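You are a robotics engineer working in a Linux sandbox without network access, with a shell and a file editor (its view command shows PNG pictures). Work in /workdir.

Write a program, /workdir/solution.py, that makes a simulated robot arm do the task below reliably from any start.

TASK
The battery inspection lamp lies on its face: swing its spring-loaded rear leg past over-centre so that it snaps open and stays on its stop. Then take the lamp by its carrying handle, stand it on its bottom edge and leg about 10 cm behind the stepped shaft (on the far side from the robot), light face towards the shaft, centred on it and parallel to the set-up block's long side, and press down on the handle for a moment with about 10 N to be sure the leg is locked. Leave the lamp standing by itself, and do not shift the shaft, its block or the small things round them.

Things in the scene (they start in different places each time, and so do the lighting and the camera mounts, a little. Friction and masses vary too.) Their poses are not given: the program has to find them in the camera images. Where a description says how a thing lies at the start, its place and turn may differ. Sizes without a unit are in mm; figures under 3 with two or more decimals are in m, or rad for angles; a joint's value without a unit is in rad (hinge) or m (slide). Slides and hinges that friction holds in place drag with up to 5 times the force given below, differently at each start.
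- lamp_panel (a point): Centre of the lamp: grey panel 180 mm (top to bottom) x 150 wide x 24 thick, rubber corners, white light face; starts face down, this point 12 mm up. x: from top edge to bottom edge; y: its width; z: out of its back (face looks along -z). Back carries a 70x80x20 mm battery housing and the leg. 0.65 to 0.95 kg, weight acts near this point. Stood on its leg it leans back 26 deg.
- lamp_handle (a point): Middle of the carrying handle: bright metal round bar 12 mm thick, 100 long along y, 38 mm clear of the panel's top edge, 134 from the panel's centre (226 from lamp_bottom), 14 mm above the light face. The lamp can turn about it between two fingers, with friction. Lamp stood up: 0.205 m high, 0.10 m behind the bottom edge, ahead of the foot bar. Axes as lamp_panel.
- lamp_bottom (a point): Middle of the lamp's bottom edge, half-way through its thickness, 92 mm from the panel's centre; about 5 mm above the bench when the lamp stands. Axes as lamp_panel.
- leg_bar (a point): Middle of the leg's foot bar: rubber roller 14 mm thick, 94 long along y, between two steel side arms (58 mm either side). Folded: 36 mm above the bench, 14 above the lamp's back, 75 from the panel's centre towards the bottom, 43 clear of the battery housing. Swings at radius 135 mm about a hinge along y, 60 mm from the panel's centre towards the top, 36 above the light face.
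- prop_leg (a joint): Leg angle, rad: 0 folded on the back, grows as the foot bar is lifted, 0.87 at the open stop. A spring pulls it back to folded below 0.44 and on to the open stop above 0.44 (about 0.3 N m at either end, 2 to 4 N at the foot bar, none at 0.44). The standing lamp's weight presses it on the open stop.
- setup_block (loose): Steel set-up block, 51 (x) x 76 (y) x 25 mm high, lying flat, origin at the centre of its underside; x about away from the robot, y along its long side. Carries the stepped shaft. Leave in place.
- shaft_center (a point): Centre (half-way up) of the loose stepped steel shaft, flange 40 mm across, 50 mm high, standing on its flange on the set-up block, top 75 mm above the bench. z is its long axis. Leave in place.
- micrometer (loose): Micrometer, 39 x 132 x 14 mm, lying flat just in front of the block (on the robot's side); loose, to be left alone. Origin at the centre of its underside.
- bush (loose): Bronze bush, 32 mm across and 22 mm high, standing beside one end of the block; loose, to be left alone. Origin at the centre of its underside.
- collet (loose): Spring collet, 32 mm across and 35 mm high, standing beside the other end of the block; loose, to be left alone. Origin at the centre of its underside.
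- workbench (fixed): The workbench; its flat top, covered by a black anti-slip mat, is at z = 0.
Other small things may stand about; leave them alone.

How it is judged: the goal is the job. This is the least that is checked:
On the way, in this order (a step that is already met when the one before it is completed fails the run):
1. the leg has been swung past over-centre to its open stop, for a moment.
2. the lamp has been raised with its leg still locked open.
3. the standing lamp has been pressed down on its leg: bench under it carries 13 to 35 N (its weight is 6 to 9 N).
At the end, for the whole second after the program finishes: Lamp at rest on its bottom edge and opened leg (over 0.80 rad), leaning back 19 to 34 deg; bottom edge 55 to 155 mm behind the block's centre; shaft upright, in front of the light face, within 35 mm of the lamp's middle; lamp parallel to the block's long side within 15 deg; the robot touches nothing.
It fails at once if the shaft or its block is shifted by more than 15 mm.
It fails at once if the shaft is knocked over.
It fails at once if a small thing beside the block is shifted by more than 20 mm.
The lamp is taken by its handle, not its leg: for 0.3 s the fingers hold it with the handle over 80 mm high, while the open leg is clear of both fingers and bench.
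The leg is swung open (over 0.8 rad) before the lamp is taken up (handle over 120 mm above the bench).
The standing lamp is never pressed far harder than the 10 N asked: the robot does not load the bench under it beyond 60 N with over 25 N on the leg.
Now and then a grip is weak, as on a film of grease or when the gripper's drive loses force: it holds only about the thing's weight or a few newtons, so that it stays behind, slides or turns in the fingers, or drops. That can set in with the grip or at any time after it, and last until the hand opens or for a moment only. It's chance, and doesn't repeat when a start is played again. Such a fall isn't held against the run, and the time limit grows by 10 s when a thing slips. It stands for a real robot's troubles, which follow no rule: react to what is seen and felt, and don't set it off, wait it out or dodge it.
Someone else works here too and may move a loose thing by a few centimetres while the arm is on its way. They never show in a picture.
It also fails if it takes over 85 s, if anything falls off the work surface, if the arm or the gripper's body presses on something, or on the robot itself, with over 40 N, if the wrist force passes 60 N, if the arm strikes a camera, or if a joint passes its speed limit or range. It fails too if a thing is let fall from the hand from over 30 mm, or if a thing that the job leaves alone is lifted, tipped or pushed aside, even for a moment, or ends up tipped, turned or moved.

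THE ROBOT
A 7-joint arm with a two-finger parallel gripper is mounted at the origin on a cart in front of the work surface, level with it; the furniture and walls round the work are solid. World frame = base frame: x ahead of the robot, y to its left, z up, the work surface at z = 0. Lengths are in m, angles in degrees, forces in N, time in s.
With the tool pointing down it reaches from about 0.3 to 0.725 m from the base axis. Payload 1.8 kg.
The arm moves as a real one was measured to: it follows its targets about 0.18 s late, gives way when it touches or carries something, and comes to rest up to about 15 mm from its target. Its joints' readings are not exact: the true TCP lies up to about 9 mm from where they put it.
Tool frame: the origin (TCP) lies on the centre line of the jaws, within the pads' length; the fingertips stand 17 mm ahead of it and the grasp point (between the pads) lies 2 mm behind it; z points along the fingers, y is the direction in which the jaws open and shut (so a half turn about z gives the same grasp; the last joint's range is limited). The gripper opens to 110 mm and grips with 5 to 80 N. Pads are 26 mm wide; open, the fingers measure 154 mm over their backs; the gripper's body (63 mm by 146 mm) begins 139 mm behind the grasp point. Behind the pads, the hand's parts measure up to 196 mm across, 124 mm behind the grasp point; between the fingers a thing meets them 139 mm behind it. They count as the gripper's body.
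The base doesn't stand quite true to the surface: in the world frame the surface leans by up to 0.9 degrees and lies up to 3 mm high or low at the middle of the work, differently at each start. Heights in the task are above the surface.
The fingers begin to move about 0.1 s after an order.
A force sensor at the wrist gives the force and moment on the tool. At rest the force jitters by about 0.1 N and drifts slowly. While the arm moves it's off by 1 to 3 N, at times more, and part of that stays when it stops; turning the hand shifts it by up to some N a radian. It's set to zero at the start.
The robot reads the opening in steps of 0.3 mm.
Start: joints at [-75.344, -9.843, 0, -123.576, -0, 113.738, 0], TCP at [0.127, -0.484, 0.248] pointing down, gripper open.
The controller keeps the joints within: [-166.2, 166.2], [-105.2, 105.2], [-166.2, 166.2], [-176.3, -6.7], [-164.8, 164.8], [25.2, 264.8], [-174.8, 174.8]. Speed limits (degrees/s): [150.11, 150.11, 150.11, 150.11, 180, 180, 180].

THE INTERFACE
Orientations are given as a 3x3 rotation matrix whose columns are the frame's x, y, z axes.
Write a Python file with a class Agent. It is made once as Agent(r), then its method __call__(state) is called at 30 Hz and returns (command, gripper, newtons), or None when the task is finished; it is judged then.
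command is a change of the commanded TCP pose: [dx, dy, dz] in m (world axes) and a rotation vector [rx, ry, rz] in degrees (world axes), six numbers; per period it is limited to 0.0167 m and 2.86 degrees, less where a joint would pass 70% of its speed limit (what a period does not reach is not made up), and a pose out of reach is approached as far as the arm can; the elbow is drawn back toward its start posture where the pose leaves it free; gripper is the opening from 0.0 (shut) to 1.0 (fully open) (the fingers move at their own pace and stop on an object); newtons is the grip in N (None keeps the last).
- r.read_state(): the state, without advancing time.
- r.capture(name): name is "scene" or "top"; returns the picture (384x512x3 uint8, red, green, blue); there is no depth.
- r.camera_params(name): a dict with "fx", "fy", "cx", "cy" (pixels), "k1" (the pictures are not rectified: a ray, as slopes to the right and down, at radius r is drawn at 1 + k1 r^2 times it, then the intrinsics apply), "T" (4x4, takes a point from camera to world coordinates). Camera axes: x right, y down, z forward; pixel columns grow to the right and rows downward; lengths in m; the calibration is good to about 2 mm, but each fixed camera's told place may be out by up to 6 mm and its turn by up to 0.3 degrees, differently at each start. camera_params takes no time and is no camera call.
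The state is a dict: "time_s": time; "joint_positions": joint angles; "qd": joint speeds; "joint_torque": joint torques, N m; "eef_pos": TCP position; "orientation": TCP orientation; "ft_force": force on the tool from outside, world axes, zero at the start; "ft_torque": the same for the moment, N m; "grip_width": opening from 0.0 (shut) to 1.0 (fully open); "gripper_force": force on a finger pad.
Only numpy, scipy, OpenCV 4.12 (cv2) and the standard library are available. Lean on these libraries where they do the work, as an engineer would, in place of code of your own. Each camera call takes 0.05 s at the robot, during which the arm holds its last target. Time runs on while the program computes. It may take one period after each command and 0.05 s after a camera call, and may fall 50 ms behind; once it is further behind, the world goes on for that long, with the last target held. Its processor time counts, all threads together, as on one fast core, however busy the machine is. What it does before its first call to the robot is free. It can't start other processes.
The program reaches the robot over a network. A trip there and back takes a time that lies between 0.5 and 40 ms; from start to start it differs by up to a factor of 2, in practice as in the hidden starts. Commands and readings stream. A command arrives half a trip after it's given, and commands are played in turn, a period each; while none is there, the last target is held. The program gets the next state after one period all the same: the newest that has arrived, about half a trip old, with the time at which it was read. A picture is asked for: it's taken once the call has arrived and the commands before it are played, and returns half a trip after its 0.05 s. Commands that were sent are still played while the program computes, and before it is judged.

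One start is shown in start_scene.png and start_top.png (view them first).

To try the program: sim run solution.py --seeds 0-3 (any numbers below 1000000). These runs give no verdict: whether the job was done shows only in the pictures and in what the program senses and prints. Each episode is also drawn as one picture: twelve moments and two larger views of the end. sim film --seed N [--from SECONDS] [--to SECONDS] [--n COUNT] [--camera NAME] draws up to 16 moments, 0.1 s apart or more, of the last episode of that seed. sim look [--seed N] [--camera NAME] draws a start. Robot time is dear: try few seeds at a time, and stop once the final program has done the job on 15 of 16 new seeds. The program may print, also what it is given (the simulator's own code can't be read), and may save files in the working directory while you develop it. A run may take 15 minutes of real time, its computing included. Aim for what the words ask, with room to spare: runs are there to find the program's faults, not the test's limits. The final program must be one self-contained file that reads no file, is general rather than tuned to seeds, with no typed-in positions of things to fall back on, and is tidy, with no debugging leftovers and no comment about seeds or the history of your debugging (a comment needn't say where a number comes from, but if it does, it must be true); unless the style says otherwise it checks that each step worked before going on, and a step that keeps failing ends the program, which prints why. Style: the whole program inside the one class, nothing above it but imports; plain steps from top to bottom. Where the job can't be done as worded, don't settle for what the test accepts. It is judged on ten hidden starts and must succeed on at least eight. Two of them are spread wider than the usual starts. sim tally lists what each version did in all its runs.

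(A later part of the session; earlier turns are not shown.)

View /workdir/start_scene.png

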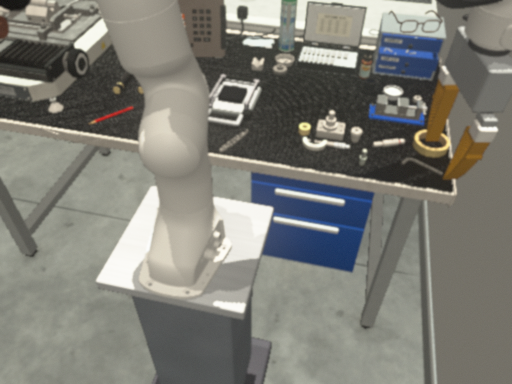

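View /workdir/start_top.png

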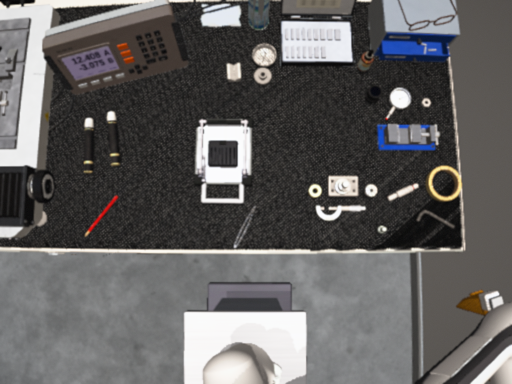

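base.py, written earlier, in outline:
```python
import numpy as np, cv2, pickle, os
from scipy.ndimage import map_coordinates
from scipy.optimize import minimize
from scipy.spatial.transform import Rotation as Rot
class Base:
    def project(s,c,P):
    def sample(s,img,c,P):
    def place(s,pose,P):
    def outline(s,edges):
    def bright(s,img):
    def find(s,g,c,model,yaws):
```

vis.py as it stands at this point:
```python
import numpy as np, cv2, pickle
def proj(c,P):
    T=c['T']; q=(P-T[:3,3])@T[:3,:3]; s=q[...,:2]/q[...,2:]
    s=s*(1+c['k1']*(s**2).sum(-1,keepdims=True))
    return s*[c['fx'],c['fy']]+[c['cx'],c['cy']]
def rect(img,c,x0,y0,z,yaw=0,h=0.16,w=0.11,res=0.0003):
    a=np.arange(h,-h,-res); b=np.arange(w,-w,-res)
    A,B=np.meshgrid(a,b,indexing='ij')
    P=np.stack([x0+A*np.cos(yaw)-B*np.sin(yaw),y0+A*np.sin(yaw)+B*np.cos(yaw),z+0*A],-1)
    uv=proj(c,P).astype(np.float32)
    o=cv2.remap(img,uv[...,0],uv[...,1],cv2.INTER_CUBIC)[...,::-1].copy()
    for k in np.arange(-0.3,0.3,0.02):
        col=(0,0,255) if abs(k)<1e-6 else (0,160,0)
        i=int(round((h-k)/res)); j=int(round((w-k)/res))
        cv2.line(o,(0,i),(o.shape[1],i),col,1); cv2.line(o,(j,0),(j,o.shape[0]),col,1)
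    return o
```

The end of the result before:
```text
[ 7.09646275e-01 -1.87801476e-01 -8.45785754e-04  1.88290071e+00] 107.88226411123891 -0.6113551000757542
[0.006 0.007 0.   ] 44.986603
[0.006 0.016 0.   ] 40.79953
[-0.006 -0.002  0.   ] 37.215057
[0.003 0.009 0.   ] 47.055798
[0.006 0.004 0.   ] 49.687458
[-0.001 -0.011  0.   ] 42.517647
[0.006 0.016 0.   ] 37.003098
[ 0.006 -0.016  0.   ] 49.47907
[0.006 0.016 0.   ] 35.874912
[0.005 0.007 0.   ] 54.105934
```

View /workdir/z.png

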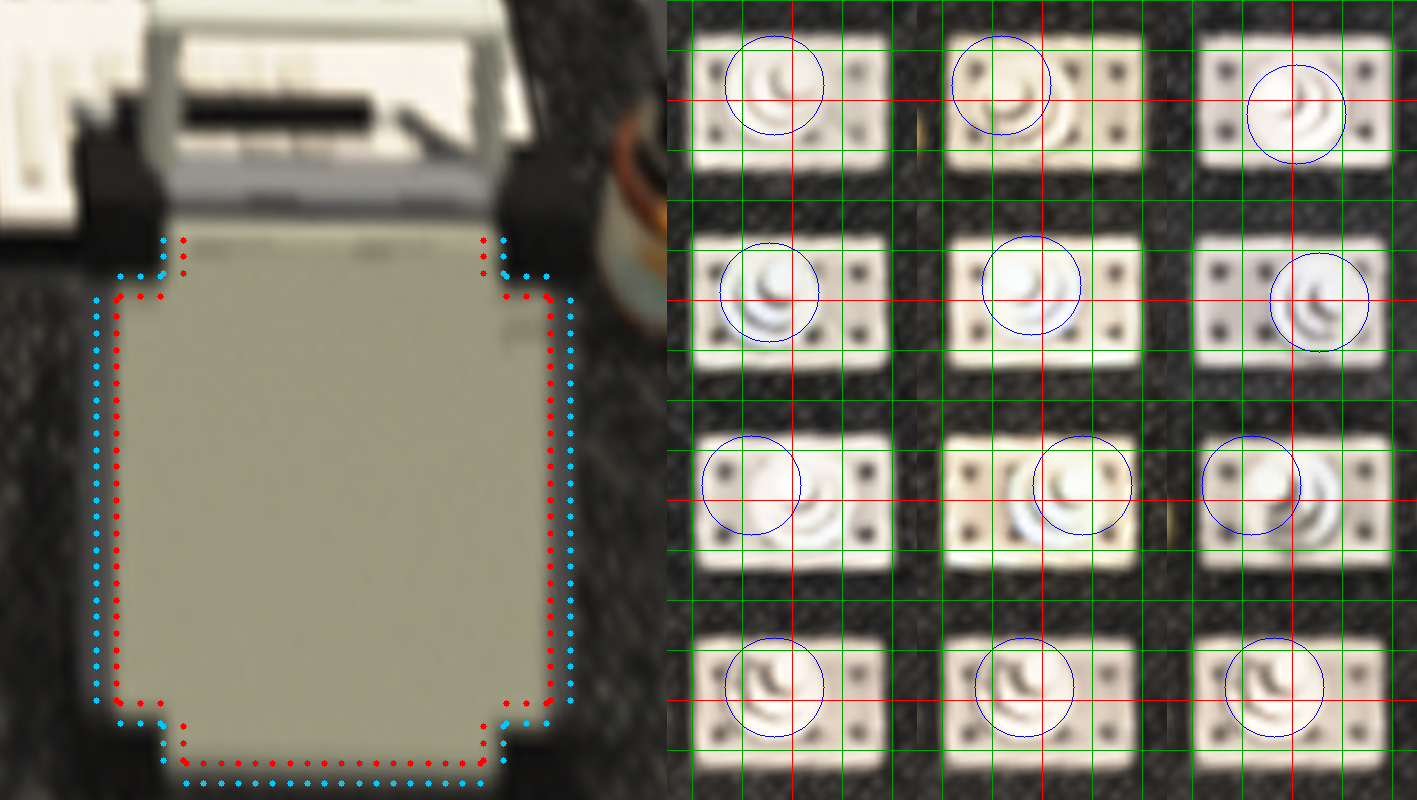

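```bash
cd /workdir; python3 - <<'E'
from base import *
from vis import rect
b=Base()
d0=pickle.load(open('data/s00.pkl','rb'));d1=pickle.load(open('data/s01.pkl','rb'))
L=[(d0['top'][0],d0['topp']),(d1['top'][0],d1['topp'])]+[(cv2.imread('pics/look_%d.png'%i)[...,::-1],d1['topp']) for i in range(3,11)]
T=[]
for im,c in L:
    p,q=b.find(b.bright(im),c,b.outline(b.BLOCK),np.radians(np.arange(-20,21,5)))
    G=im.astype(np.float32).mean(2)
    a=np.linspace(0,2*np.pi,36,endpoint=False); a=a[np.abs(np.cos(a))<.8]; ring=np.c_[np.cos(a),np.sin(a),0*a]
    off=np.array([(0,y,0) for y in np.arange(-.014,.0141,.001)])
    ring=Rot.from_euler('z',p[2]).apply(ring)
    C=b.place(p,off)[:,None]
    S=lambda r,z:b.sample(G,c,C+r*ring+[0,0,z])
    sc=np.clip(S(.0175,.032)-S(.022,.030),-12,12).mean(1)
    k=sc.argmax(); print(off[k],sc[k],np.round(sc[::2]))
    t=rect(im,c,p[0],p[1],.032,yaw=p[2],h=.04,w=.05,res=.0003)
    t=np.clip((t.astype(float)-130)*2,0,255).astype(np.uint8)
    cv2.circle(t,(int((.05-off[k,1])/.0003),int((.04-off[k,0])/.0003)),67,(255,0,0),1); T.append(t[:266,:333])
cv2.imwrite('z.png',np.vstack([np.hstack(T[i:i+5]) for i in (0,5)]))
E
```

View /workdir/z.png

```text
[0.    0.006 0.   ] 10.412739 [-1. -5. -3. -1.  1.  2.  1. -0.  1.  6. 10.  9.  6.  2.  1.]
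[0.    0.009 0.   ] 10.436997 [-0.  2.  3.  1.  0. -1. -1. -0.  1.  5.  6. 10.  6. -3. -7.]
[ 0.    -0.001  0.   ] 11.990506 [-6. -1.  2.  4.  5.  9. 12. 12.  5.  0. -2.  3.  2. -5. -3.]
[0.   0.01 0.  ] 11.962849 [-0. -2.  1.  3.  3. -0. -1. -3. -5. -5.  6. 12. 12.  9. -1.]
[0.    0.005 0.   ] 10.312567 [-6. -4. -2.  1.  1.  0. -0.  1.  6. 10.  9.  4. -4. -4. -1.]
[ 0.    -0.012  0.   ] 12.0 [ 6. 12. 12.  8.  2. -5. -5. -5. -4. -2. -1. -0.  1.  2. -4.]
[ 0.    -0.005  0.   ] 12.0 [-5. -1.  3.  9. 12. 12.  9.  3.  0.  1.  0. -0. -1. -3. -2.]
[ 0.    -0.007  0.   ] 11.967295 [-5. -8.  6. 12. 12.  9. -4. -6. -5. -3. -3. -3. -3. -4. -3.]
[0.    0.003 0.   ] 12.0 [-9. -5. -3. -1. -2. -2.  6. 11. 12.  9. -0. -2. -3. -6. -3.]
[0.    0.007 0.   ] 8.801162 [ 1. -2.  0.  4.  4.  3.  1. -0.  2.  3.  7.  8.  4.  1. -3.]
```

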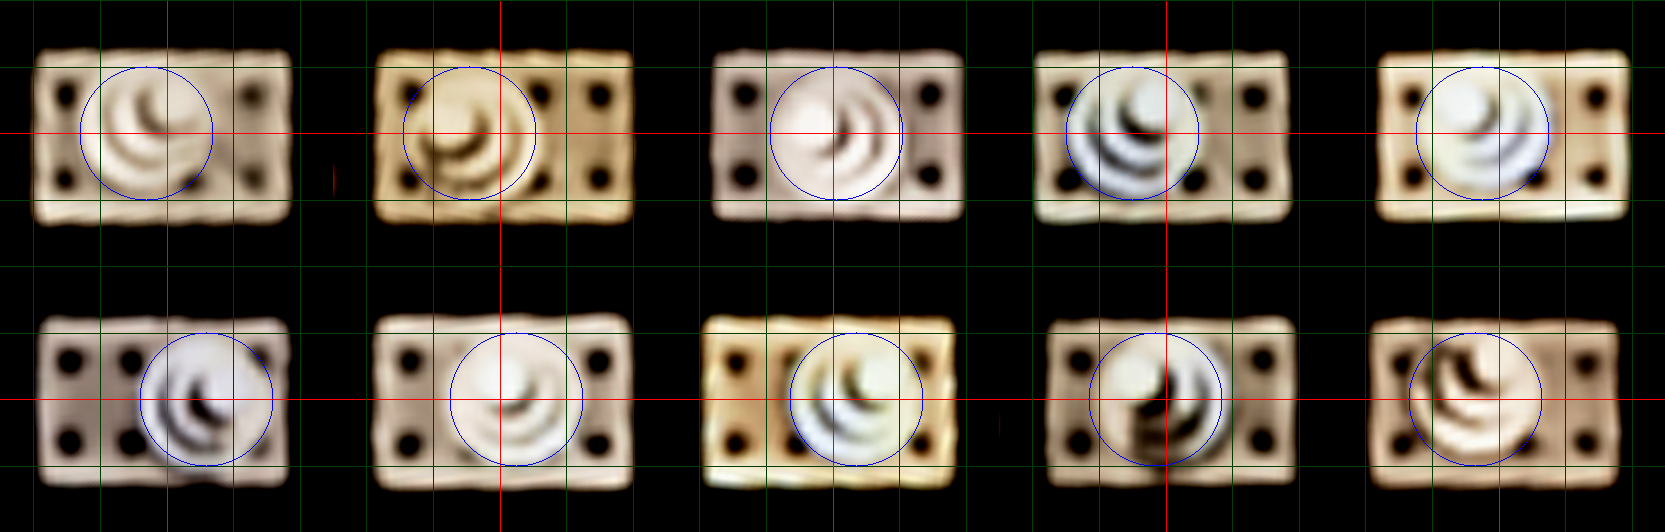

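```bash
cd /workdir; cat > solution.py <<'E'
from collections import deque

import cv2
import numpy as np
from scipy.ndimage import map_coordinates
from scipy.optimize import minimize
from scipy.spatial.transform import Rotation


class Agent:
    """Opens the lamp's leg, stands the lamp behind the shaft and presses it down.

    The steps are generators that yield one command a period. A pose is (x, y, yaw) on the
    bench: of the panel's centre while the lamp lies, of its bottom edge while it stands.
    """

    class StepFailed(Exception):
        """A step did not work; a fresh look decides how to go on."""

    RATE, TRIES = 30, 5
    UP = np.array([0.0, 0.0, 1.0])

    # The lamp (m, rad).
    HANDLE_X, HANDLE_Z = -0.134, 0.014      # lying, from under the panel's centre
    BAR_X, BAR_Z, BACK_Z = 0.075, 0.036, 0.022
    BOTTOM_X = 0.092
    LEG_LENGTH, LEG_OPEN = 0.135, 0.87
    LAMP_LENGTH = 0.226                     # handle to bottom edge
    STAND_PITCH = np.radians(116)           # turn from lying to standing
    STAND_X, STAND_Z = 0.100, 0.205         # standing handle, from the bottom edge
    BEHIND = 0.100                          # bottom edge behind the shaft

    # The hand (m, rad).
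    TIP, STROKE = 0.017, 0.110
    TILT = np.radians(12)                   # fingers pointed outward add reach
    ASIDE_LEFT = np.array([0.36, 0.33, 0.30])       # out of the top camera's way
    ASIDE_RIGHT = np.array([0.24, -0.43, 0.30])

    # Outlines (mm): edges x0, y0, x1, y1, z in the thing's frame, bright side on their left.
    LAMP_BACK = [(-140, 50, -140, -50, 2), (-128, -40, -128, 40, 2),
                 (-134, -56, -98, -56, 2), (-98, 56, -134, 56, 2),
                 (-124, 44, -96, 44, 2), (-96, -44, -124, -44, 2), (-90, 40, -90, -40, 4),
                 (-45, -34, -45, 34, 20), (25, 34, 25, -34, 30),
                 (-40, 41, 20, 41, 26), (20, -41, -40, -41, 26),
                 (-55, -75, 55, -75, 8), (55, 75, -55, 75, 8)]
    LAMP_FACE = [(82, -44, 82, 44, -12), (64, 52, 64, 62, -12), (64, -62, 64, -52, -12),
                 (78, 48, 68, 48, -12), (68, -48, 78, -48, -12),
                 (60, 66, -60, 66, -12), (-60, -66, 60, -66, -12),
                 (-64, 62, -64, 52, -12), (-64, -52, -64, -62, -12),
                 (-68, 48, -78, 48, -12), (-78, -48, -68, -48, -12)]
    BLOCK_TOP = [(-26, 35, -26, -35, 24), (26, -35, 26, 35, 25),
                 (-23, -39, 23, -39, 24), (23, 39, -23, 39, 24)]

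    def __init__(self, r):
        self.robot = r
        self.camera = r.camera_params("top")
        self.lying_model = self.outline(self.LAMP_BACK) + 0.012 * self.UP
        face = self.outline(self.LAMP_FACE) - [self.BOTTOM_X, 0, 0]
        pitch = Rotation.from_euler("y", self.STAND_PITCH).as_matrix()
        self.standing_model = face @ pitch.T + 0.005 * self.UP
        self.block_model = self.outline(self.BLOCK_TOP)

        self.state = r.read_state()
        self.ref = self.state["eef_pos"].copy()     # where the TCP should be
        self.bias = np.zeros(3)                     # added to it against sag and friction
        self.turn = Rotation.from_matrix(self.state["orientation"])
        self.sent = self.ref.copy(), self.turn
        self.trail = deque([self.ref.copy()], maxlen=7)     # the arm follows this much later
        self.forces = deque(maxlen=6)
        self.force_zero = np.zeros(3)
        self.opening, self.newtons, self.holding = self.STROKE, 20, False
        self.bench_z = 0.0                          # as the arm reads it; found by touch
        self.steps = self.job()

    def __call__(self, state):
        self.state = state
        self.forces.append(state["ft_force"])
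        return next(self.steps, None)

    # ------------------------------------------------------------------ the job

    def job(self):
        for attempt in range(self.TRIES):
            try:
                if attempt == 0:
                    self.look()
                if not self.standing:
                    if not self.leg_open:
                        yield from self.open_leg()
                        yield from self.step_aside()
                        self.look()
                        self.check(self.leg_open and not self.standing, "the leg is not open")
                    yield from self.take_lying_handle()
                    yield from self.stand_up()
                else:
                    yield from self.reach_standing_handle()
                yield from self.take_standing_handle()
                yield from self.carry_behind_shaft()
                yield from self.press()
                yield from self.step_aside()
                self.look()
                self.check_placed()
                print("Done: the lamp stands behind the shaft and its leg has held.")
                return
            except self.StepFailed as why:
                print(f"Try {attempt + 1} failed at {self.state['time_s']:.1f} s: {why}.")
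                yield from self.step_aside()
                try:
                    self.look()
                except self.StepFailed as why:
                    print(f"Stopping: {why}.")
                    return
        print(f"Stopping: the job failed {self.TRIES} times.")

    def open_leg(self):
        """Pinch the foot bar, lift it well past over-centre and let it snap on to the stop."""
        along = self.heading(self.lamp)
        above = self.on_bench(self.lamp, [self.BAR_X, 0, self.BAR_Z + self.TIP + 0.024])
        self.opening = 0.044
        yield from self.travel(above, self.hand(self.lamp[2]), over=0.16)
        yield from self.touch_down(0.055)
        yield from self.grip(15, "foot bar")
        start = self.ref.copy()
        for u in self.ramp(1.6):
            angle = 0.76 * u
            self.ref = start + self.LEG_LENGTH * ((np.cos(angle) - 1) * along + np.sin(angle) * self.UP)
            yield from self.tick()
        yield from self.wait(0.3)
        yield from self.release(0.075)

    def take_lying_handle(self):
        """Grip the handle with the fingertips on the bench, as deep as it can be had."""
        above = self.on_bench(self.lamp, [self.HANDLE_X, 0, self.HANDLE_Z + self.TIP + 0.024])
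        self.opening = 0.042
        yield from self.travel(above, self.hand(self.lamp[2]), over=0.22)
        yield from self.touch_down(0.055)
        bench_z = self.position[2] - self.TIP
        self.check(bench_z < 0.017, "a finger came down on the lamp")
        yield from self.grip(40, "handle")
        self.bench_z = bench_z

    def stand_up(self):
        """Raise the lamp on its bottom edge, which draws it nearer, and lean it on its leg."""
        along, yaw, length = self.heading(self.lamp), self.lamp[2], self.LAMP_LENGTH
        edge = self.ref + length * along
        draw = max(np.linalg.norm((edge + self.STAND_X * along)[:2]) - 0.66, 0)
        drawn = np.radians(55)

        def handle(pitch):
            return edge - length * np.cos(pitch) * along + length * np.sin(pitch) * self.UP

        for u in self.ramp(2.4):
            self.ref = handle(drawn * u) - draw * u * u * along
            yield from self.tick(track=(1, 1, 1))
        edge = edge - draw * along
        free_bias = self.bias[2]
        for u in self.ramp(3.0):
            self.ref = handle(drawn + u * (self.STAND_PITCH - np.radians(3) - drawn))
            self.turn = self.hand(yaw, self.TILT * u)
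            yield from self.tick(track=(1, 0, 0), force=(None, None, min(-3 + 10 * u, 1)))
            self.bias[2] = np.clip(self.bias[2], free_bias - 0.030, free_bias + 0.005)
        yield from self.bear_down(3, 0.3, lowest=self.bench_z + self.STAND_Z - 0.012)
        self.check(self.position[2] < self.bench_z + self.STAND_Z + 0.026,
                   "the lamp has not come down on its leg")
        yield from self.release(0.044)
        self.lamp = np.append((self.position - self.STAND_X * along)[:2], yaw)
        self.ref = self.position + 0.010 * self.turn.apply([0, 0, 1])
        self.look_at_block()

    def reach_standing_handle(self):
        handle = self.on_bench(self.lamp, [self.STAND_X, 0, self.STAND_Z + self.bench_z])
        turn = self.hand(self.lamp[2], self.TILT)
        self.opening = 0.056
        yield from self.travel(handle - turn.apply([0, 0, 0.045]), turn, over=0.28)
        yield from self.move(handle, speed=0.05, track=(1, 1, 0), guard=6)

    def take_standing_handle(self):
        """Grip hard with the middle of the pads, so that the lamp keeps leaning back."""
        yield from self.settle()
        yield from self.grip(80, "handle")

    def carry_behind_shaft(self):
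        """Carry the lamp low and leaning back: if it slips it lands on its leg."""
        stand_z = self.position[2]
        height = stand_z + 0.016
        goal = self.on_bench(self.shaft, [self.BEHIND + self.STAND_X, 0, height])
        turn = self.hand(self.shaft[2], self.TILT)
        self.bias[2] += 0.015
        yield from self.move(np.append(self.ref[:2], height), speed=0.04)
        yield from self.wait(0.5, track=(0, 0, 1))
        depth, side, _ = self.offset()
        if abs(side) > 0.17 and depth < self.BEHIND - 0.03:     # go round the small things
            corner = [self.BEHIND + self.STAND_X - 0.01, np.copysign(0.17, side), height]
            yield from self.move(self.on_bench(self.shaft, corner), turn, 0.12, track=(0, 0, 1))
        yield from self.move(goal, turn, 0.12, track=(0, 0, 1))
        yield from self.wait(0.6, track=(1, 1, 1))
        yield from self.bear_down(3, 0.2, lowest=stand_z - 0.015)

    def press(self):
        self.newtons = 40
        yield from self.bear_down(10, 0.8, lowest=self.position[2] - 0.012)
        for _ in range(self.RATE // 2):
            yield from self.tick(force=(0, 0, -2))

    def check_placed(self):
        self.check(self.standing, "the lamp is not standing")
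        depth, side, yaw = self.offset()
        print(f"The lamp is {depth * 1e3:.0f} mm behind the shaft, {side * 1e3:.0f} mm off "
              f"centre and {np.degrees(yaw):.1f} deg off parallel.")
        self.check(abs(depth - self.BEHIND) < 0.028 and abs(side) < 0.022
                   and abs(yaw) < np.radians(9), "the lamp stands too far from its place")

    def step_aside(self):
        """Let go, back out along the fingers and clear the top camera's view."""
        if self.holding or self.opening < 0.03:
            yield from self.release(0.056)
        self.ref, self.bias = self.sent[0].copy(), np.zeros(3)
        back = max(0.055, 0.20 - self.ref[2])
        yield from self.move(self.ref - self.turn.apply([0, 0, back]))
        spot = self.ASIDE_LEFT if self.ref[1] > -0.05 else self.ASIDE_RIGHT
        yield from self.move(spot, self.hand(0))
        yield from self.wait(0.25)

    def check(self, condition, problem):
        if not condition:
            raise self.StepFailed(problem)

    # ------------------------------------------------------------------ moving and feeling

    @property
    def position(self):
        return self.state["eef_pos"].copy()

    @property
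    def force(self):
        return np.mean(list(self.forces)[-2:], axis=0) - self.force_zero

    def tick(self, track=(0, 0, 0), force=(None, None, None)):
        """One period. Each world axis may correct its position (track) or seek a force (N)."""
        width = self.state["grip_width"] * self.STROKE
        self.check(not self.holding or width > 0.002, "the lamp slipped out of the fingers")
        self.check(np.linalg.norm(self.force) < 35 or not self.holding, "the lamp is jammed")
        self.trail.append(self.ref.copy())
        self.bias += 0.06 * np.array(track) * (self.trail[0] - self.position)
        for axis, wanted in enumerate(force):
            if wanted is not None:
                self.bias[axis] += np.clip(0.004 * (self.force[axis] - wanted), -0.04, 0.04) / self.RATE
        step = self.ref + self.bias - self.sent[0]
        step *= min(1, 0.016 / max(np.linalg.norm(step), 1e-9))
        spin = (self.turn * self.sent[1].inv()).as_rotvec(degrees=True)
        self.sent = self.sent[0] + step, self.turn
        yield np.append(step, spin), self.opening / self.STROKE, self.newtons

    def ramp(self, seconds):
        """From 0 to 1 with a soft start and stop, one value a period."""
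        n = int(np.ceil(seconds * self.RATE))
        return (1 - np.cos(np.pi * np.arange(1, n + 1) / n)) / 2

    def wait(self, seconds, track=(0, 0, 0)):
        for _ in range(round(seconds * self.RATE)):
            yield from self.tick(track)

    def move(self, goal, turn=None, speed=0.28, track=(0, 0, 0), guard=np.inf):
        start, first = self.ref.copy(), self.turn
        spin = ((first if turn is None else turn) * first.inv()).as_rotvec()
        for u in self.ramp(max(np.linalg.norm(goal - start) / speed, np.linalg.norm(spin) / 0.5, 0.4)):
            self.ref = start + u * (goal - start)
            self.turn = Rotation.from_rotvec(u * spin) * first
            yield from self.tick(track)
            self.check(self.force[2] < guard, "the fingers met something on the way down")

    def travel(self, goal, turn, over):
        """Go across at a safe height, then down to the goal."""
        yield from self.move(np.append(goal[:2], max(over, goal[2])), turn)
        yield from self.move(goal, speed=0.2)
        yield from self.settle()

    def settle(self):
        """Work off the arm's resting error, then take the force reading as zero."""
        yield from self.wait(0.3, track=(1, 1, 1))
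        for _ in range(self.RATE):
            if np.abs(self.ref - self.position).max() < 0.003:
                break
            yield from self.tick(track=(1, 1, 1))
        self.force_zero = np.mean(self.forces, axis=0)

    def touch_down(self, depth):
        """Sink until the fingertips touch, and stay there lightly."""
        speed = 0.035
        for _ in range(round((depth + 0.015) / speed * self.RATE)):
            self.ref[2] -= speed / self.RATE
            yield from self.tick(track=(1, 1, 0))
            if self.force[2] > 3.5:
                self.ref[2] = self.position[2]
                yield from self.wait(0.2)
                return
        raise self.StepFailed("the fingertips found nothing to touch")

    def bear_down(self, newtons, seconds, lowest):
        """Push down for a time while yielding sideways, so that the lamp finds its leg."""
        held = 0
        for _ in range(round((seconds + 4) * self.RATE)):
            yield from self.tick(force=(0, 0, newtons))
            self.check(self.position[2] > lowest, "the handle gave way under the fingers")
            if np.abs(self.force - newtons * self.UP).max() < 2:
                held += 1
            if held >= seconds * self.RATE:
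                return
        raise self.StepFailed(f"the lamp did not come to rest under {newtons} N")

    def grip(self, newtons, what):
        self.opening, self.newtons = 0.0, newtons
        yield from self.wait(0.55)
        width = self.state["grip_width"] * self.STROKE
        self.check(0.003 < width < 0.017, f"the fingers missed the {what}")
        self.holding = True

    def release(self, opening):
        self.opening, self.holding = opening, False
        yield from self.wait(0.45)

    # ------------------------------------------------------------------ geometry

    def hand(self, yaw, tilt=0.0):
        """Fingers down, jaws closing along the yaw, fingertips tilted away from the robot."""
        down = Rotation.from_matrix([[0, -1, 0], [-1, 0, 0], [0, 0, -1]])
        return Rotation.from_euler("yz", [-tilt, yaw]) * down

    def heading(self, pose):
        return np.array([np.cos(pose[2]), np.sin(pose[2]), 0.0])

    def on_bench(self, pose, points):
        """Points of a thing's frame, in the world."""
        c, s = np.cos(pose[2]), np.sin(pose[2])
        return np.asarray(points) @ [[c, s, 0], [-s, c, 0], [0, 0, 1]] + [pose[0], pose[1], 0]

    def offset(self):
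        """The standing lamp as seen from the shaft: behind it, beside it, and turned."""
        relative = self.lamp - self.shaft
        return self.on_bench((0, 0, -self.shaft[2]), relative)

    # ------------------------------------------------------------------ seeing

    def look(self):
        """Find the shaft and the lamp, and whether the lamp stands and its leg is open."""
        self.check(self.look_at_block(), "the set-up block is not to be seen")
        yaws = np.radians(np.arange(-60, 61, 5))
        self.lamp, score = self.find(self.lying_model, yaws, (0.55, 0))
        self.standing = score < 0.5
        if self.standing:
            self.lamp, score = max((self.find(self.standing_model, yaws[::2], (0.55, y))
                                    for y in (-0.2, 0, 0.2)), key=lambda found: found[1])
            self.check(score > 0.25, "the lamp is seen neither on its face nor on its leg")
            self.leg_open = True
            return
        bar = np.linspace([self.BAR_X, -0.025, self.BAR_Z], [self.BAR_X, 0.025, self.BAR_Z], 11)
        swing = self.LEG_LENGTH * np.array([np.cos(self.LEG_OPEN) - 1, 0, np.sin(self.LEG_OPEN)])
        folded, opened = (self.sample(self.bright, self.on_bench(self.lamp, bar + shift)).mean()
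                          for shift in (0, swing))
        self.leg_open = opened < folded             # the black bar is where it is darker

    def look_at_block(self):
        """Take a picture and, if the block shows in it, update the shaft's place."""
        grey = self.robot.capture("top").astype(np.float32).mean(axis=2)
        mat = np.percentile(self.sample(grey, self.grid(0.02, 0.0)), 25)
        self.bright = np.clip((grey - mat) / min(3 * mat, 220 - mat), 0, 1)
        block, score = self.find(self.block_model, np.radians(np.arange(-42, 43, 7)), (0.5, 0))
        if score < 0.7:
            return False
        # The flange is a disc a little brighter than the block, somewhere along its long side.
        angles = np.radians(np.r_[40:141:10, 220:321:10])
        ring = np.c_[np.cos(angles), np.sin(angles), 0 * angles]
        centres = np.linspace([0, -0.014, 0.031], [0, 0.014, 0.031], 29)
        inner, outer = (self.sample(grey, self.on_bench(block, centres[:, None] + radius * ring))
                        for radius in (0.0175, 0.022))
        best = np.clip(inner - outer, -15, 15).mean(axis=1).argmax()
        self.shaft = np.append(self.on_bench(block, centres[best])[:2], block[2])
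        return True

    def outline(self, edges):
        """Pairs of points (m) across the edges: [0] on the bright side, [1] on the dark."""
        pairs = []
        for x0, y0, x1, y1, z in edges:
            run = np.array([x1 - x0, y1 - y0, 0.0])
            left = np.cross(self.UP, run) / np.linalg.norm(run)
            points = np.linspace([x0, y0, z], [x1, y1, z], int(np.linalg.norm(run) / 5) + 1)
            pairs.append([points + 3 * left, points - 3 * left])
        return np.concatenate(pairs, axis=1) / 1000

    def find(self, model, yaws, near):
        """The pose at which an outline has the most contrast, and that contrast (0 to 1).

        Searches a plan view of the bench with the outline as it would look at `near`, then
        refines the best match in full perspective.
        """
        cell, half, z = 0.004, 60, model[..., 2].mean()
        grid, eye = self.grid(cell, z), self.camera["T"][:3, 3]
        plan = self.sample(self.bright, grid).astype(np.float32)
        matches = []
        for yaw in yaws:
            rays = self.on_bench((*near, yaw), model) - eye
            seen = eye + rays * (z - eye[2]) / rays[..., 2:]
            cells = np.rint((seen[..., :2] - near) / cell).astype(int) + half
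            kernel = np.zeros((2 * half + 1, 2 * half + 1), np.float32)
            np.add.at(kernel, tuple(cells[0].T), 1)
            np.add.at(kernel, tuple(cells[1].T), -1)
            _, peak, _, (j, i) = cv2.minMaxLoc(cv2.filter2D(plan, -1, kernel, borderType=cv2.BORDER_REPLICATE))
            matches.append((peak, *grid[i, j, :2], yaw))

        def cost(pose):
            inside, outside = self.sample(self.bright, self.on_bench(pose, model))
            return (outside - inside).mean()

        simplex = np.array(max(matches)[1:]) + np.vstack([np.zeros(3), np.diag([0.003, 0.003, 0.04])])
        fit = minimize(cost, simplex[0], method="Nelder-Mead",
                       options=dict(initial_simplex=simplex, xatol=3e-4, fatol=1e-3))
        return fit.x, -fit.fun

    def grid(self, cell, z):
        """Points at height z over the part of the bench that the arm works on."""
        x, y = np.meshgrid(np.arange(0.2, 0.84, cell), np.arange(-0.48, 0.48, cell), indexing="ij")
        return np.stack([x, y, np.full_like(x, z)], axis=-1)

    def sample(self, image, points):
        """The top picture's values where these world points are drawn."""
        c = self.camera
        local = (points - c["T"][:3, 3]) @ c["T"][:3, :3]
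        slope = local[..., :2] / local[..., 2:]
        slope = slope * (1 + c["k1"] * (slope ** 2).sum(axis=-1, keepdims=True))
        pixels = [slope[..., 1] * c["fy"] + c["cy"], slope[..., 0] * c["fx"] + c["cx"]]
        return map_coordinates(image, pixels, order=1, mode="nearest")
E
cat > devtail.py <<'E'

import pickle, os
_A = Agent
class _R:
    def __init__(s, r, a): s.r, s.a = r, a
    def capture(s, n):
        im = s.r.capture(n); s.a.pics.append(('%.0f' % s.a.state['time_s'], s.a.state, im, im)); return im
    def __getattr__(s, k): return getattr(s.r, k)
class Agent(_A):
    def __init__(s, r):
        s.log, s.pics, s.tag = [], [], ''
        s.k = len([f for f in os.listdir('data') if f.startswith('r')])
        super().__init__(_R(r, s))
    def chain(s):
        g, n = s.steps, []
        while g is not None and hasattr(g, 'gi_code'):
            n.append(g.gi_code.co_name); g = g.gi_yieldfrom
        return n[1:3]
    def find(s, m, y, n):
        f = super().find(m, y, n); print('   find', m.shape[1], np.round(f[0], 3), round(f[1], 2)); return f
    def save(s):
        pickle.dump(dict(log=s.log, pics=s.pics, cam={'top': s.camera}), open('data/r%02d.pkl' % s.k, 'wb'))
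    def __call__(s, st):
        out = super().__call__(st)
        tag = '/'.join(s.chain())
        if tag != s.tag:
            print('%5.1f %-38s' % (st['time_s'], tag), np.round(s.position*1e3), 'b', np.round(s.bias*1e3), 'F', np.round(s.force, 1), 'w %.1f' % (st['grip_width']*110)); s.tag = tag
        s.log.append((tag, st, s.ref.copy(), s.sent[0].copy()))
        if out is None: s.save(); print('saved', s.k)
        return out
E
cat > offl.py <<'E'
import pickle,cv2,numpy as np,time,glob,sys
from solution import Agent
class R:
    def __init__(s,im,c): s.im,s.c=im,c
    def capture(s,n): return s.im
    def camera_params(s,n): return s.c
    def read_state(s): return dict(eef_pos=np.zeros(3),orientation=np.eye(3))
d0=pickle.load(open('data/s00.pkl','rb'));d1=pickle.load(open('data/s01.pkl','rb'))
L=[('s0',d0['top'][0],d0['topp'])]+[(i,cv2.imread('pics/look_%d.png'%i)[...,::-1],d1['topp']) for i in range(3,11)]
for f in sorted(glob.glob('data/r*.pkl')):
    d=pickle.load(open(f,'rb')); L+=[(f[5:8]+p[0],p[2],d['cam']['top']) for p in d['pics'] if f[5:8]!='r00' or p[0] in('aside','end','arc4','hover2')]
for n,im,c in L:
    a=Agent(R(im,c)); sc=[]; f=a.find
    def g(*x):
        r=f(*x); sc.append(round(float(r[1]),2)); return r
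    a.find=g; t=time.process_time()
    try: a.look(); print(n,np.round(a.lamp,3),'stand',a.standing,'open',a.leg_open,np.round(a.shaft,3),sc,'%.2fs'%(time.process_time()-t))
    except a.StepFailed as e: print(n,e,sc)
E
python3 offl.py
```

```text
s0 the set-up block is not to be seen [0.7]
3 [ 0.579 -0.126 -0.172] stand False open False [0.405 0.172 0.025] [0.86, 0.65] 0.45s
4 [ 0.535  0.171 -0.17 ] stand False open False [ 0.458 -0.198 -0.154] [0.81, 0.72] 0.46s
5 [ 0.542 -0.227 -0.232] stand False open False [ 0.427  0.151 -0.085] [0.88, 0.61] 0.54s
6 [ 0.6    0.115 -0.143] stand False open False [ 0.409 -0.215 -0.083] [0.84, 0.58] 0.53s
7 [ 0.556 -0.159  0.164] stand False open False [ 0.461  0.091 -0.112] [0.74, 0.73] 0.52s
8 [ 0.535  0.17  -0.069] stand False open False [ 0.46  -0.188  0.125] [0.87, 0.68] 0.54s
9 [ 0.578 -0.066  0.178] stand False open False [0.43  0.205 0.072] [0.88, 0.61] 0.43s
10 [0.574 0.123 0.192] stand False open False [ 0.483 -0.212 -0.128] [0.86, 0.55] 0.51s
r00aside [ 0.504 -0.203 -0.039] stand False open True [0.422 0.208 0.181] [0.77, 0.71] 0.47s
r00hover2 [ 0.459 -0.191  0.113] stand True open True [0.422 0.208 0.181] [0.77, 0.38, 0.29, 0.16, 0.14] 1.11s
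r00arc4 [ 0.764 -0.013  0.06 ] stand True open True [0.422 0.208 0.181] [0.77, 0.15, 0.18, 0.38, 0.2] 0.89s
r00end [ 0.707 -0.188 -0.043] stand True open True [0.422 0.208 0.181] [0.78, 0.15, 0.41, 0.12, 0.25] 1.34s
```

```bash
cd /workdir; python3 - <<'E'
s=open('solution.py').read()
s=s.replace("pairs.append([points + 3 * left, points - 3 * left])","pairs.append([points + 4 * left, points - 4.5 * left])")
s=s.replace('''        def cost(pose):
            inside, outside = self.sample(self.bright, self.on_bench(pose, model))
            return (outside - inside).mean()
''','''        def contrast(pose):
            inside, outside = self.sample(self.bright, self.on_bench(pose, model))
            return inside - outside
''')
s=s.replace('''minimize(cost, simplex[0], method="Nelder-Mead",''','''minimize(lambda pose: -contrast(pose).mean(), simplex[0], method="Nelder-Mead",''')
s=s.replace("return fit.x, -fit.fun","return fit.x, np.mean(contrast(fit.x) > 0.25)")
s=s.replace("and that contrast (0 to 1).","and the share of it that shows.")
s=s.replace("np.clip((grey - mat) / min(3 * mat, 220 - mat), 0, 1)","np.clip((grey - 1.2 * mat) / (min(4 * mat, 220) - 1.2 * mat), 0, 1)")
s=s.replace("if score < 0.7:","if score < 0.85:").replace("score < 0.5\n","score < 0.7\n").replace("score > 0.25,","score > 0.65,")
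s=s.replace("np.arange(0.2, 0.84, cell)","np.arange(0.2, 0.8, cell)")
open('solution.py','w').write(s)
E
python3 offl.py
```

```text
s0 [0.544 0.223 0.102] stand False open False [ 0.422 -0.256 -0.2  ] [1.0, 1.0] 0.54s
3 [ 0.578 -0.126 -0.175] stand False open False [ 0.405  0.172 -0.013] [1.0, 0.93] 0.65s
4 [ 0.535  0.171 -0.168] stand False open False [ 0.458 -0.198 -0.157] [1.0, 1.0] 0.47s
5 [ 0.543 -0.225 -0.217] stand False open False [ 0.428  0.151 -0.092] [1.0, 0.91] 0.56s
6 [ 0.6    0.115 -0.14 ] stand False open False [ 0.409 -0.215 -0.091] [1.0, 0.91] 0.61s
7 [ 0.556 -0.159  0.165] stand False open False [ 0.461  0.091 -0.097] [1.0, 1.0] 0.44s
8 [ 0.534  0.169 -0.074] stand False open False [ 0.46  -0.188  0.12 ] [1.0, 0.98] 0.46s
9 [ 0.578 -0.065  0.186] stand False open False [0.431 0.205 0.07 ] [1.0, 0.91] 0.48s
10 [0.575 0.121 0.175] stand False open False [ 0.482 -0.212 -0.123] [1.0, 0.91] 0.44s
r00aside [ 0.504 -0.203 -0.034] stand False open True [0.422 0.208 0.177] [1.0, 0.99] 0.50s
r00hover2 the lamp is seen neither on its face nor on its leg [1.0, 0.61, 0.36, 0.47, 0.47]
r00arc4 the lamp is seen neither on its face nor on its leg [1.0, 0.28, 0.33, 0.54, 0.28]
r00end [ 0.707 -0.188 -0.036] stand True open True [0.422 0.208 0.177] [1.0, 0.28, 0.86, 0.38, 0.45] 0.94s
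```

```bash
cd /workdir; python3 - <<'E'
s=open('solution.py').read()
s=s.replace('''        def contrast(pose):
            inside, outside = self.sample(self.bright, self.on_bench(pose, model))
            return inside - outside
''','''        def contrast(pose, pairs):
            inside, outside = self.sample(self.bright, self.on_bench(pose, pairs))
            return inside - outside

        narrow = (model + model.mean(axis=0)) / 2       # closer to the edges: a sharper peak''')
s=s.replace('''minimize(lambda pose: -contrast(pose).mean(), simplex[0], method="Nelder-Mead",''','''minimize(lambda pose: -contrast(pose, narrow).mean(), simplex[0], method="Nelder-Mead",''')
s=s.replace("contrast(fit.x) > 0.25","contrast(fit.x, model) > 0.25")
open('solution.py','w').write(s)
E
python3 offl.py; cat solution.py devtail.py > dev.py; sim run dev.py --seeds 0
```

```text
s0 [0.544 0.223 0.101] stand False open False [ 0.422 -0.256 -0.202] [1.0, 1.0] 0.48s
3 [ 0.579 -0.125 -0.163] stand False open False [0.405 0.172 0.018] [1.0, 0.91] 0.50s
4 [ 0.536  0.171 -0.168] stand False open False [ 0.458 -0.198 -0.156] [1.0, 1.0] 0.47s
5 [ 0.542 -0.228 -0.239] stand False open False [ 0.427  0.152 -0.083] [1.0, 0.8] 0.46s
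6 [ 0.601  0.118 -0.114] stand False open False [ 0.409 -0.215 -0.082] [1.0, 0.75] 0.47s
7 [ 0.557 -0.159  0.167] stand False open False [ 0.461  0.091 -0.113] [1.0, 1.0] 0.56s
8 [ 0.535  0.17  -0.065] stand False open False [ 0.46  -0.188  0.128] [1.0, 0.91] 0.62s
9 [ 0.578 -0.063  0.199] stand False open False [0.43  0.205 0.073] [1.0, 0.86] 0.59s
10 [0.574 0.124 0.198] stand False open False [ 0.483 -0.212 -0.132] [1.0, 0.74] 0.50s
r00aside [ 0.505 -0.203 -0.031] stand False open True [0.422 0.207 0.174] [1.0, 0.99] 0.64s
r00hover2 the lamp is seen neither on its face nor on its leg [1.0, 0.61, 0.36, 0.46, 0.43]
r00arc4 the lamp is seen neither on its face nor on its leg [1.0, 0.26, 0.52, 0.52, 0.28]
r00end [ 0.707 -0.188 -0.038] stand True open True [0.422 0.207 0.174] [1.0, 0.26, 0.87, 0.38, 0.4] 0.92s
seed 0: ran (54.97 s, 6.33 s of it while the program computed)
  peaks (forces smoothed over 0.04 s; joint_speed as a share of its limit): {'wrist_N': 10.66, 'joint_speed': 0.39}
  printed:
       find 50 [ 0.421 -0.262 -0.202] 1.0
       find 183 [0.544 0.223 0.101] 1.0
      0.0 open_leg/travel                        [ 127. -484.  249.] b [0. 0. 0.] F [0. 0. 0.] w 110.1
      5.8 open_leg/touch_down                    [621. 229.  74.] b [2. 2. 4.] F [ 0.   0.2 -0.3] w 44.1
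      7.4 open_leg/grip                          [620. 231.  45.] b [-0.  4.  4.] F [-0.1  0.2  0.3] w 44.1
      7.9 open_leg/tick                          [618. 231.  45.] b [-0.  4.  4.] F [-0.5  0.2  0.4] w 11.6
      9.5 open_leg/wait                          [590. 227. 130.] b [-0.  4.  4.] F [-2.  -1.  -2.8] w 11.6
      9.8 open_leg/release                       [587. 227. 135.] b [-0.  4.  4.] F [-1.4 -1.  -1.6] w 11.6
     10.3 step_aside/move                        [587. 228. 138.] b [0. 0. 0.] F [-0.4 -0.2 -0.3] w 74.8
     11.7 step_aside/wait                        [393. 331. 297.] b [0. 0. 0.] F [-2.  -0.1  2.6] w 75.0
       find 50 [ 0.421 -0.262 -0.199] 1.0
       find 183 [0.546 0.223 0.102] 0.98
     11.9 take_lying_handle/travel               [365. 333. 306.] b [0. 0. 0.] F [-0.2 -0.   0.5] w 75.0
     14.7 take_lying_handle/touch_down           [412. 210.  52.] b [2. 2. 4.] F [-0.1  0.1 -0.1] w 42.0
     16.3 take_lying_handle/grip                 [413. 210.  23.] b [-0.  0.  4.] F [-0.3 -0.3  0.8] w 42.0
     16.8 stand_up/tick                          [411. 210.  23.] b [-0.  0.  4.] F [ 0.1  0.1 -0.6] w 5.9
     22.2 stand_up/bear_down                     [613. 225. 223.] b [19.  1. -4.] F [ 0.1 -1.5  0.6] w 5.9
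     22.6 stand_up/release                       [614. 225. 223.] b [17. -1. -5.] F [-1.7 -1.7  1.8] w 5.9
       find 50 [ 0.421 -0.262 -0.202] 1.0
     23.0 take_standing_handle/settle            [619. 227. 225.] b [17. -1. -5.] F [0.  0.2 0.8] w 43.8
     23.7 take_standing_handle/grip              [624. 227. 214.] b [14. -1. -4.] F [-0.1 -0.4 -0.8] w 44.1
    Try 1 failed at 24.2 s: the fingers missed the handle.
     24.2 step_aside/release                     [626. 227. 207.] b [14. -1. -4.] F [ 0.4 -0.2 -2. ] w 2.8
     24.7 step_aside/move                        [627. 227. 208.] b [0. 0. 0.] F [-0.2  0.  -0.3] w 55.7
     26.1 step_aside/wait                        [393. 329. 301.] b [0. 0. 0.] F [-2.6 -0.4  0.3] w 55.9
       find 50 [ 0.421 -0.262 -0.199] 1.0
       find 183 [0.655 0.262 0.162] 0.3
       find 92 [ 0.785 -0.024  0.261] 0.34
       find 92 [0.527 0.22  0.083] 1.0
       find 92 [0.527 0.22  0.083] 1.0
     26.4 reach_standing_handle/travel           [367. 332. 303.] b [0. 0. 0.] F [-0.7 -0.9 -0.7] w 55.9
     29.0 reach_standing_handle/move             [614. 228. 255.] b [ 3.  0. -2.] F [0.5 0.4 0.1] w 55.9
     29.9 take_standing_handle/settle            [627. 228. 216.] b [ 4. -1. -2.] F [ 0.4  0.4 -0.8] w 55.9
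     30.2 take_standing_handle/grip              [628. 228. 210.] b [ 3. -1. -1.] F [0.  0.1 0.3] w 55.9
    Try 2 failed at 30.7 s: the fingers missed the handle.
     30.7 step_aside/release                     [628. 229. 209.] b [ 3. -1. -1.] F [-1.  -0.   2.4] w 2.6
     31.2 step_aside/move                        [628. 229. 209.] b [0. 0. 0.] F [-0.1  0.2  0.2] w 55.7
     32.6 step_aside/wait                        [392. 328. 301.] b [0. 0. 0.] F [-1.8  0.3  0.7] w 55.9
       find 50 [ 0.421 -0.262 -0.199] 1.0
       find 183 [0.657 0.262 0.164] 0.28
       find 92 [ 0.785 -0.024  0.254] 0.35
       find 92 [0.584 0.233 0.411] 0.34
       find 92 [0.529 0.22  0.078] 0.98
     32.9 reach_standing_handle/travel           [368. 332. 303.] b [0. 0. 0.] F [-0.3 -0.2 -0.4] w 55.9
     35.2 reach_standing_handle/move             [616. 228. 255.] b [ 3.  0. -2.] F [-0.3  0.2  0.3] w 55.9
     36.1 take_standing_handle/settle            [629. 228. 216.] b [ 4. -1. -2.] F [-0.9  0.3 -0.2] w 55.9
     36.4 take_standing_handle/grip              [630. 228. 210.] b [ 3. -1. -1.] F [-0.2  0.2 -0. ] w 55.9
    Try 3 failed at 37.0 s: the fingers missed the handle.
     37.0 step_aside/release                     [630. 229. 209.] b [ 3. -1. -1.] F [-0.5 -0.2  2.5] w 2.6
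     37.4 step_aside/move                        [630. 229. 209.] b [0. 0. 0.] F [ 0.2 -0.1  0.4] w 55.7
     38.9 step_aside/wait                        [393. 329. 301.] b [0. 0. 0.] F [-2.1  1.1  0.9] w 55.9
       find 50 [ 0.421 -0.262 -0.199] 1.0
       find 183 [0.659 0.261 0.148] 0.31
       find 92 [ 0.785 -0.024  0.254] 0.33
       find 92 [0.589 0.235 0.362] 0.34
       find 92 [0.531 0.22  0.078] 0.97
     39.1 reach_standing_handle/travel           [368. 332. 303.] b [0. 0. 0.] F [-0.4  0.3 -0.3] w 55.9
     41.5 reach_standing_handle/move             [618. 228. 255.] b [ 3.  0. -2.] F [-0.1 -0.   0.2] w 55.9
     42.4 take_standing_handle/settle            [631. 228. 216.] b [ 4. -1. -2.] F [-0.1 -0.3  0.3] w 55.9
     42.7 take_standing_handle/grip              [632. 229. 210.] b [ 3. -1. -1.] F [ 0.1 -0.1  0.3] w 55.9
    Try 4 failed at 43.3 s: the fingers missed the handle.
     43.3 step_aside/release                     [632. 229. 209.] b [ 3. -1. -1.] F [-0.8 -0.3  2.1] w 2.6
     43.7 step_aside/move                        [632. 229. 209.] b [0. 0. 0.] F [-0.1  0.1  0.2] w 55.7
     45.2 step_aside/wait                        [393. 329. 301.] b [0. 0. 0.] F [-2.4  0.2  0.9] w 55.9
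       find 50 [ 0.421 -0.262 -0.199] 1.0
       find 183 [0.661 0.262 0.163] 0.3
       find 92 [ 0.785 -0.024  0.254] 0.35
       find 92 [0.595 0.238 0.255] 0.34
       find 92 [0.532 0.221 0.069] 0.96
     45.4 reach_standing_handle/travel           [367. 332. 303.] b [0. 0. 0.] F [-0.5 -0.1 -0.4] w 55.9
     47.9 reach_standing_handle/move             [620. 228. 255.] b [ 3.  0. -2.] F [ 0.2  0.  -0.1] w 55.9
     48.8 take_standing_handle/settle            [633. 228. 216.] b [ 4. -1. -2.] F [-0.9 -0.5 -0.3] w 55.9
     49.1 take_standing_handle/grip              [634. 228. 210.] b [ 3. -1. -1.] F [-0.3  0.1  0.1] w 55.9
    Try 5 failed at 49.7 s: the fingers missed the handle.
     49.7 step_aside/release                     [634. 229. 209.] b [ 3. -1. -1.] F [-0.9 -0.1  1.8] w 2.6
     50.1 step_aside/move                        [634. 229. 209.] b [0. 0. 0.] F [-0.1 -0.  -0.1] w 55.7
     51.6 step_aside/wait                        [393. 329. 301.] b [0. 0. 0.] F [-1.7  1.3 -0.7] w 55.9
       find 50 [ 0.421 -0.262 -0.198] 1.0
       find 183 [0.664 0.26  0.128] 0.32
       find 92 [ 0.785 -0.024  0.254] 0.34
       find 92 [0.585 0.234 0.253] 0.35
       find 92 [0.534 0.221 0.066] 1.0
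    Stopping: the job failed 5 times.
     51.8                                        [367. 332. 303.] b [0. 0. 0.] F [-0.6 -0.2 -0.6] w 55.9
    saved 1
seed 0 drawn, picture: /workdir/pics/film_4_0.png
1 run
```

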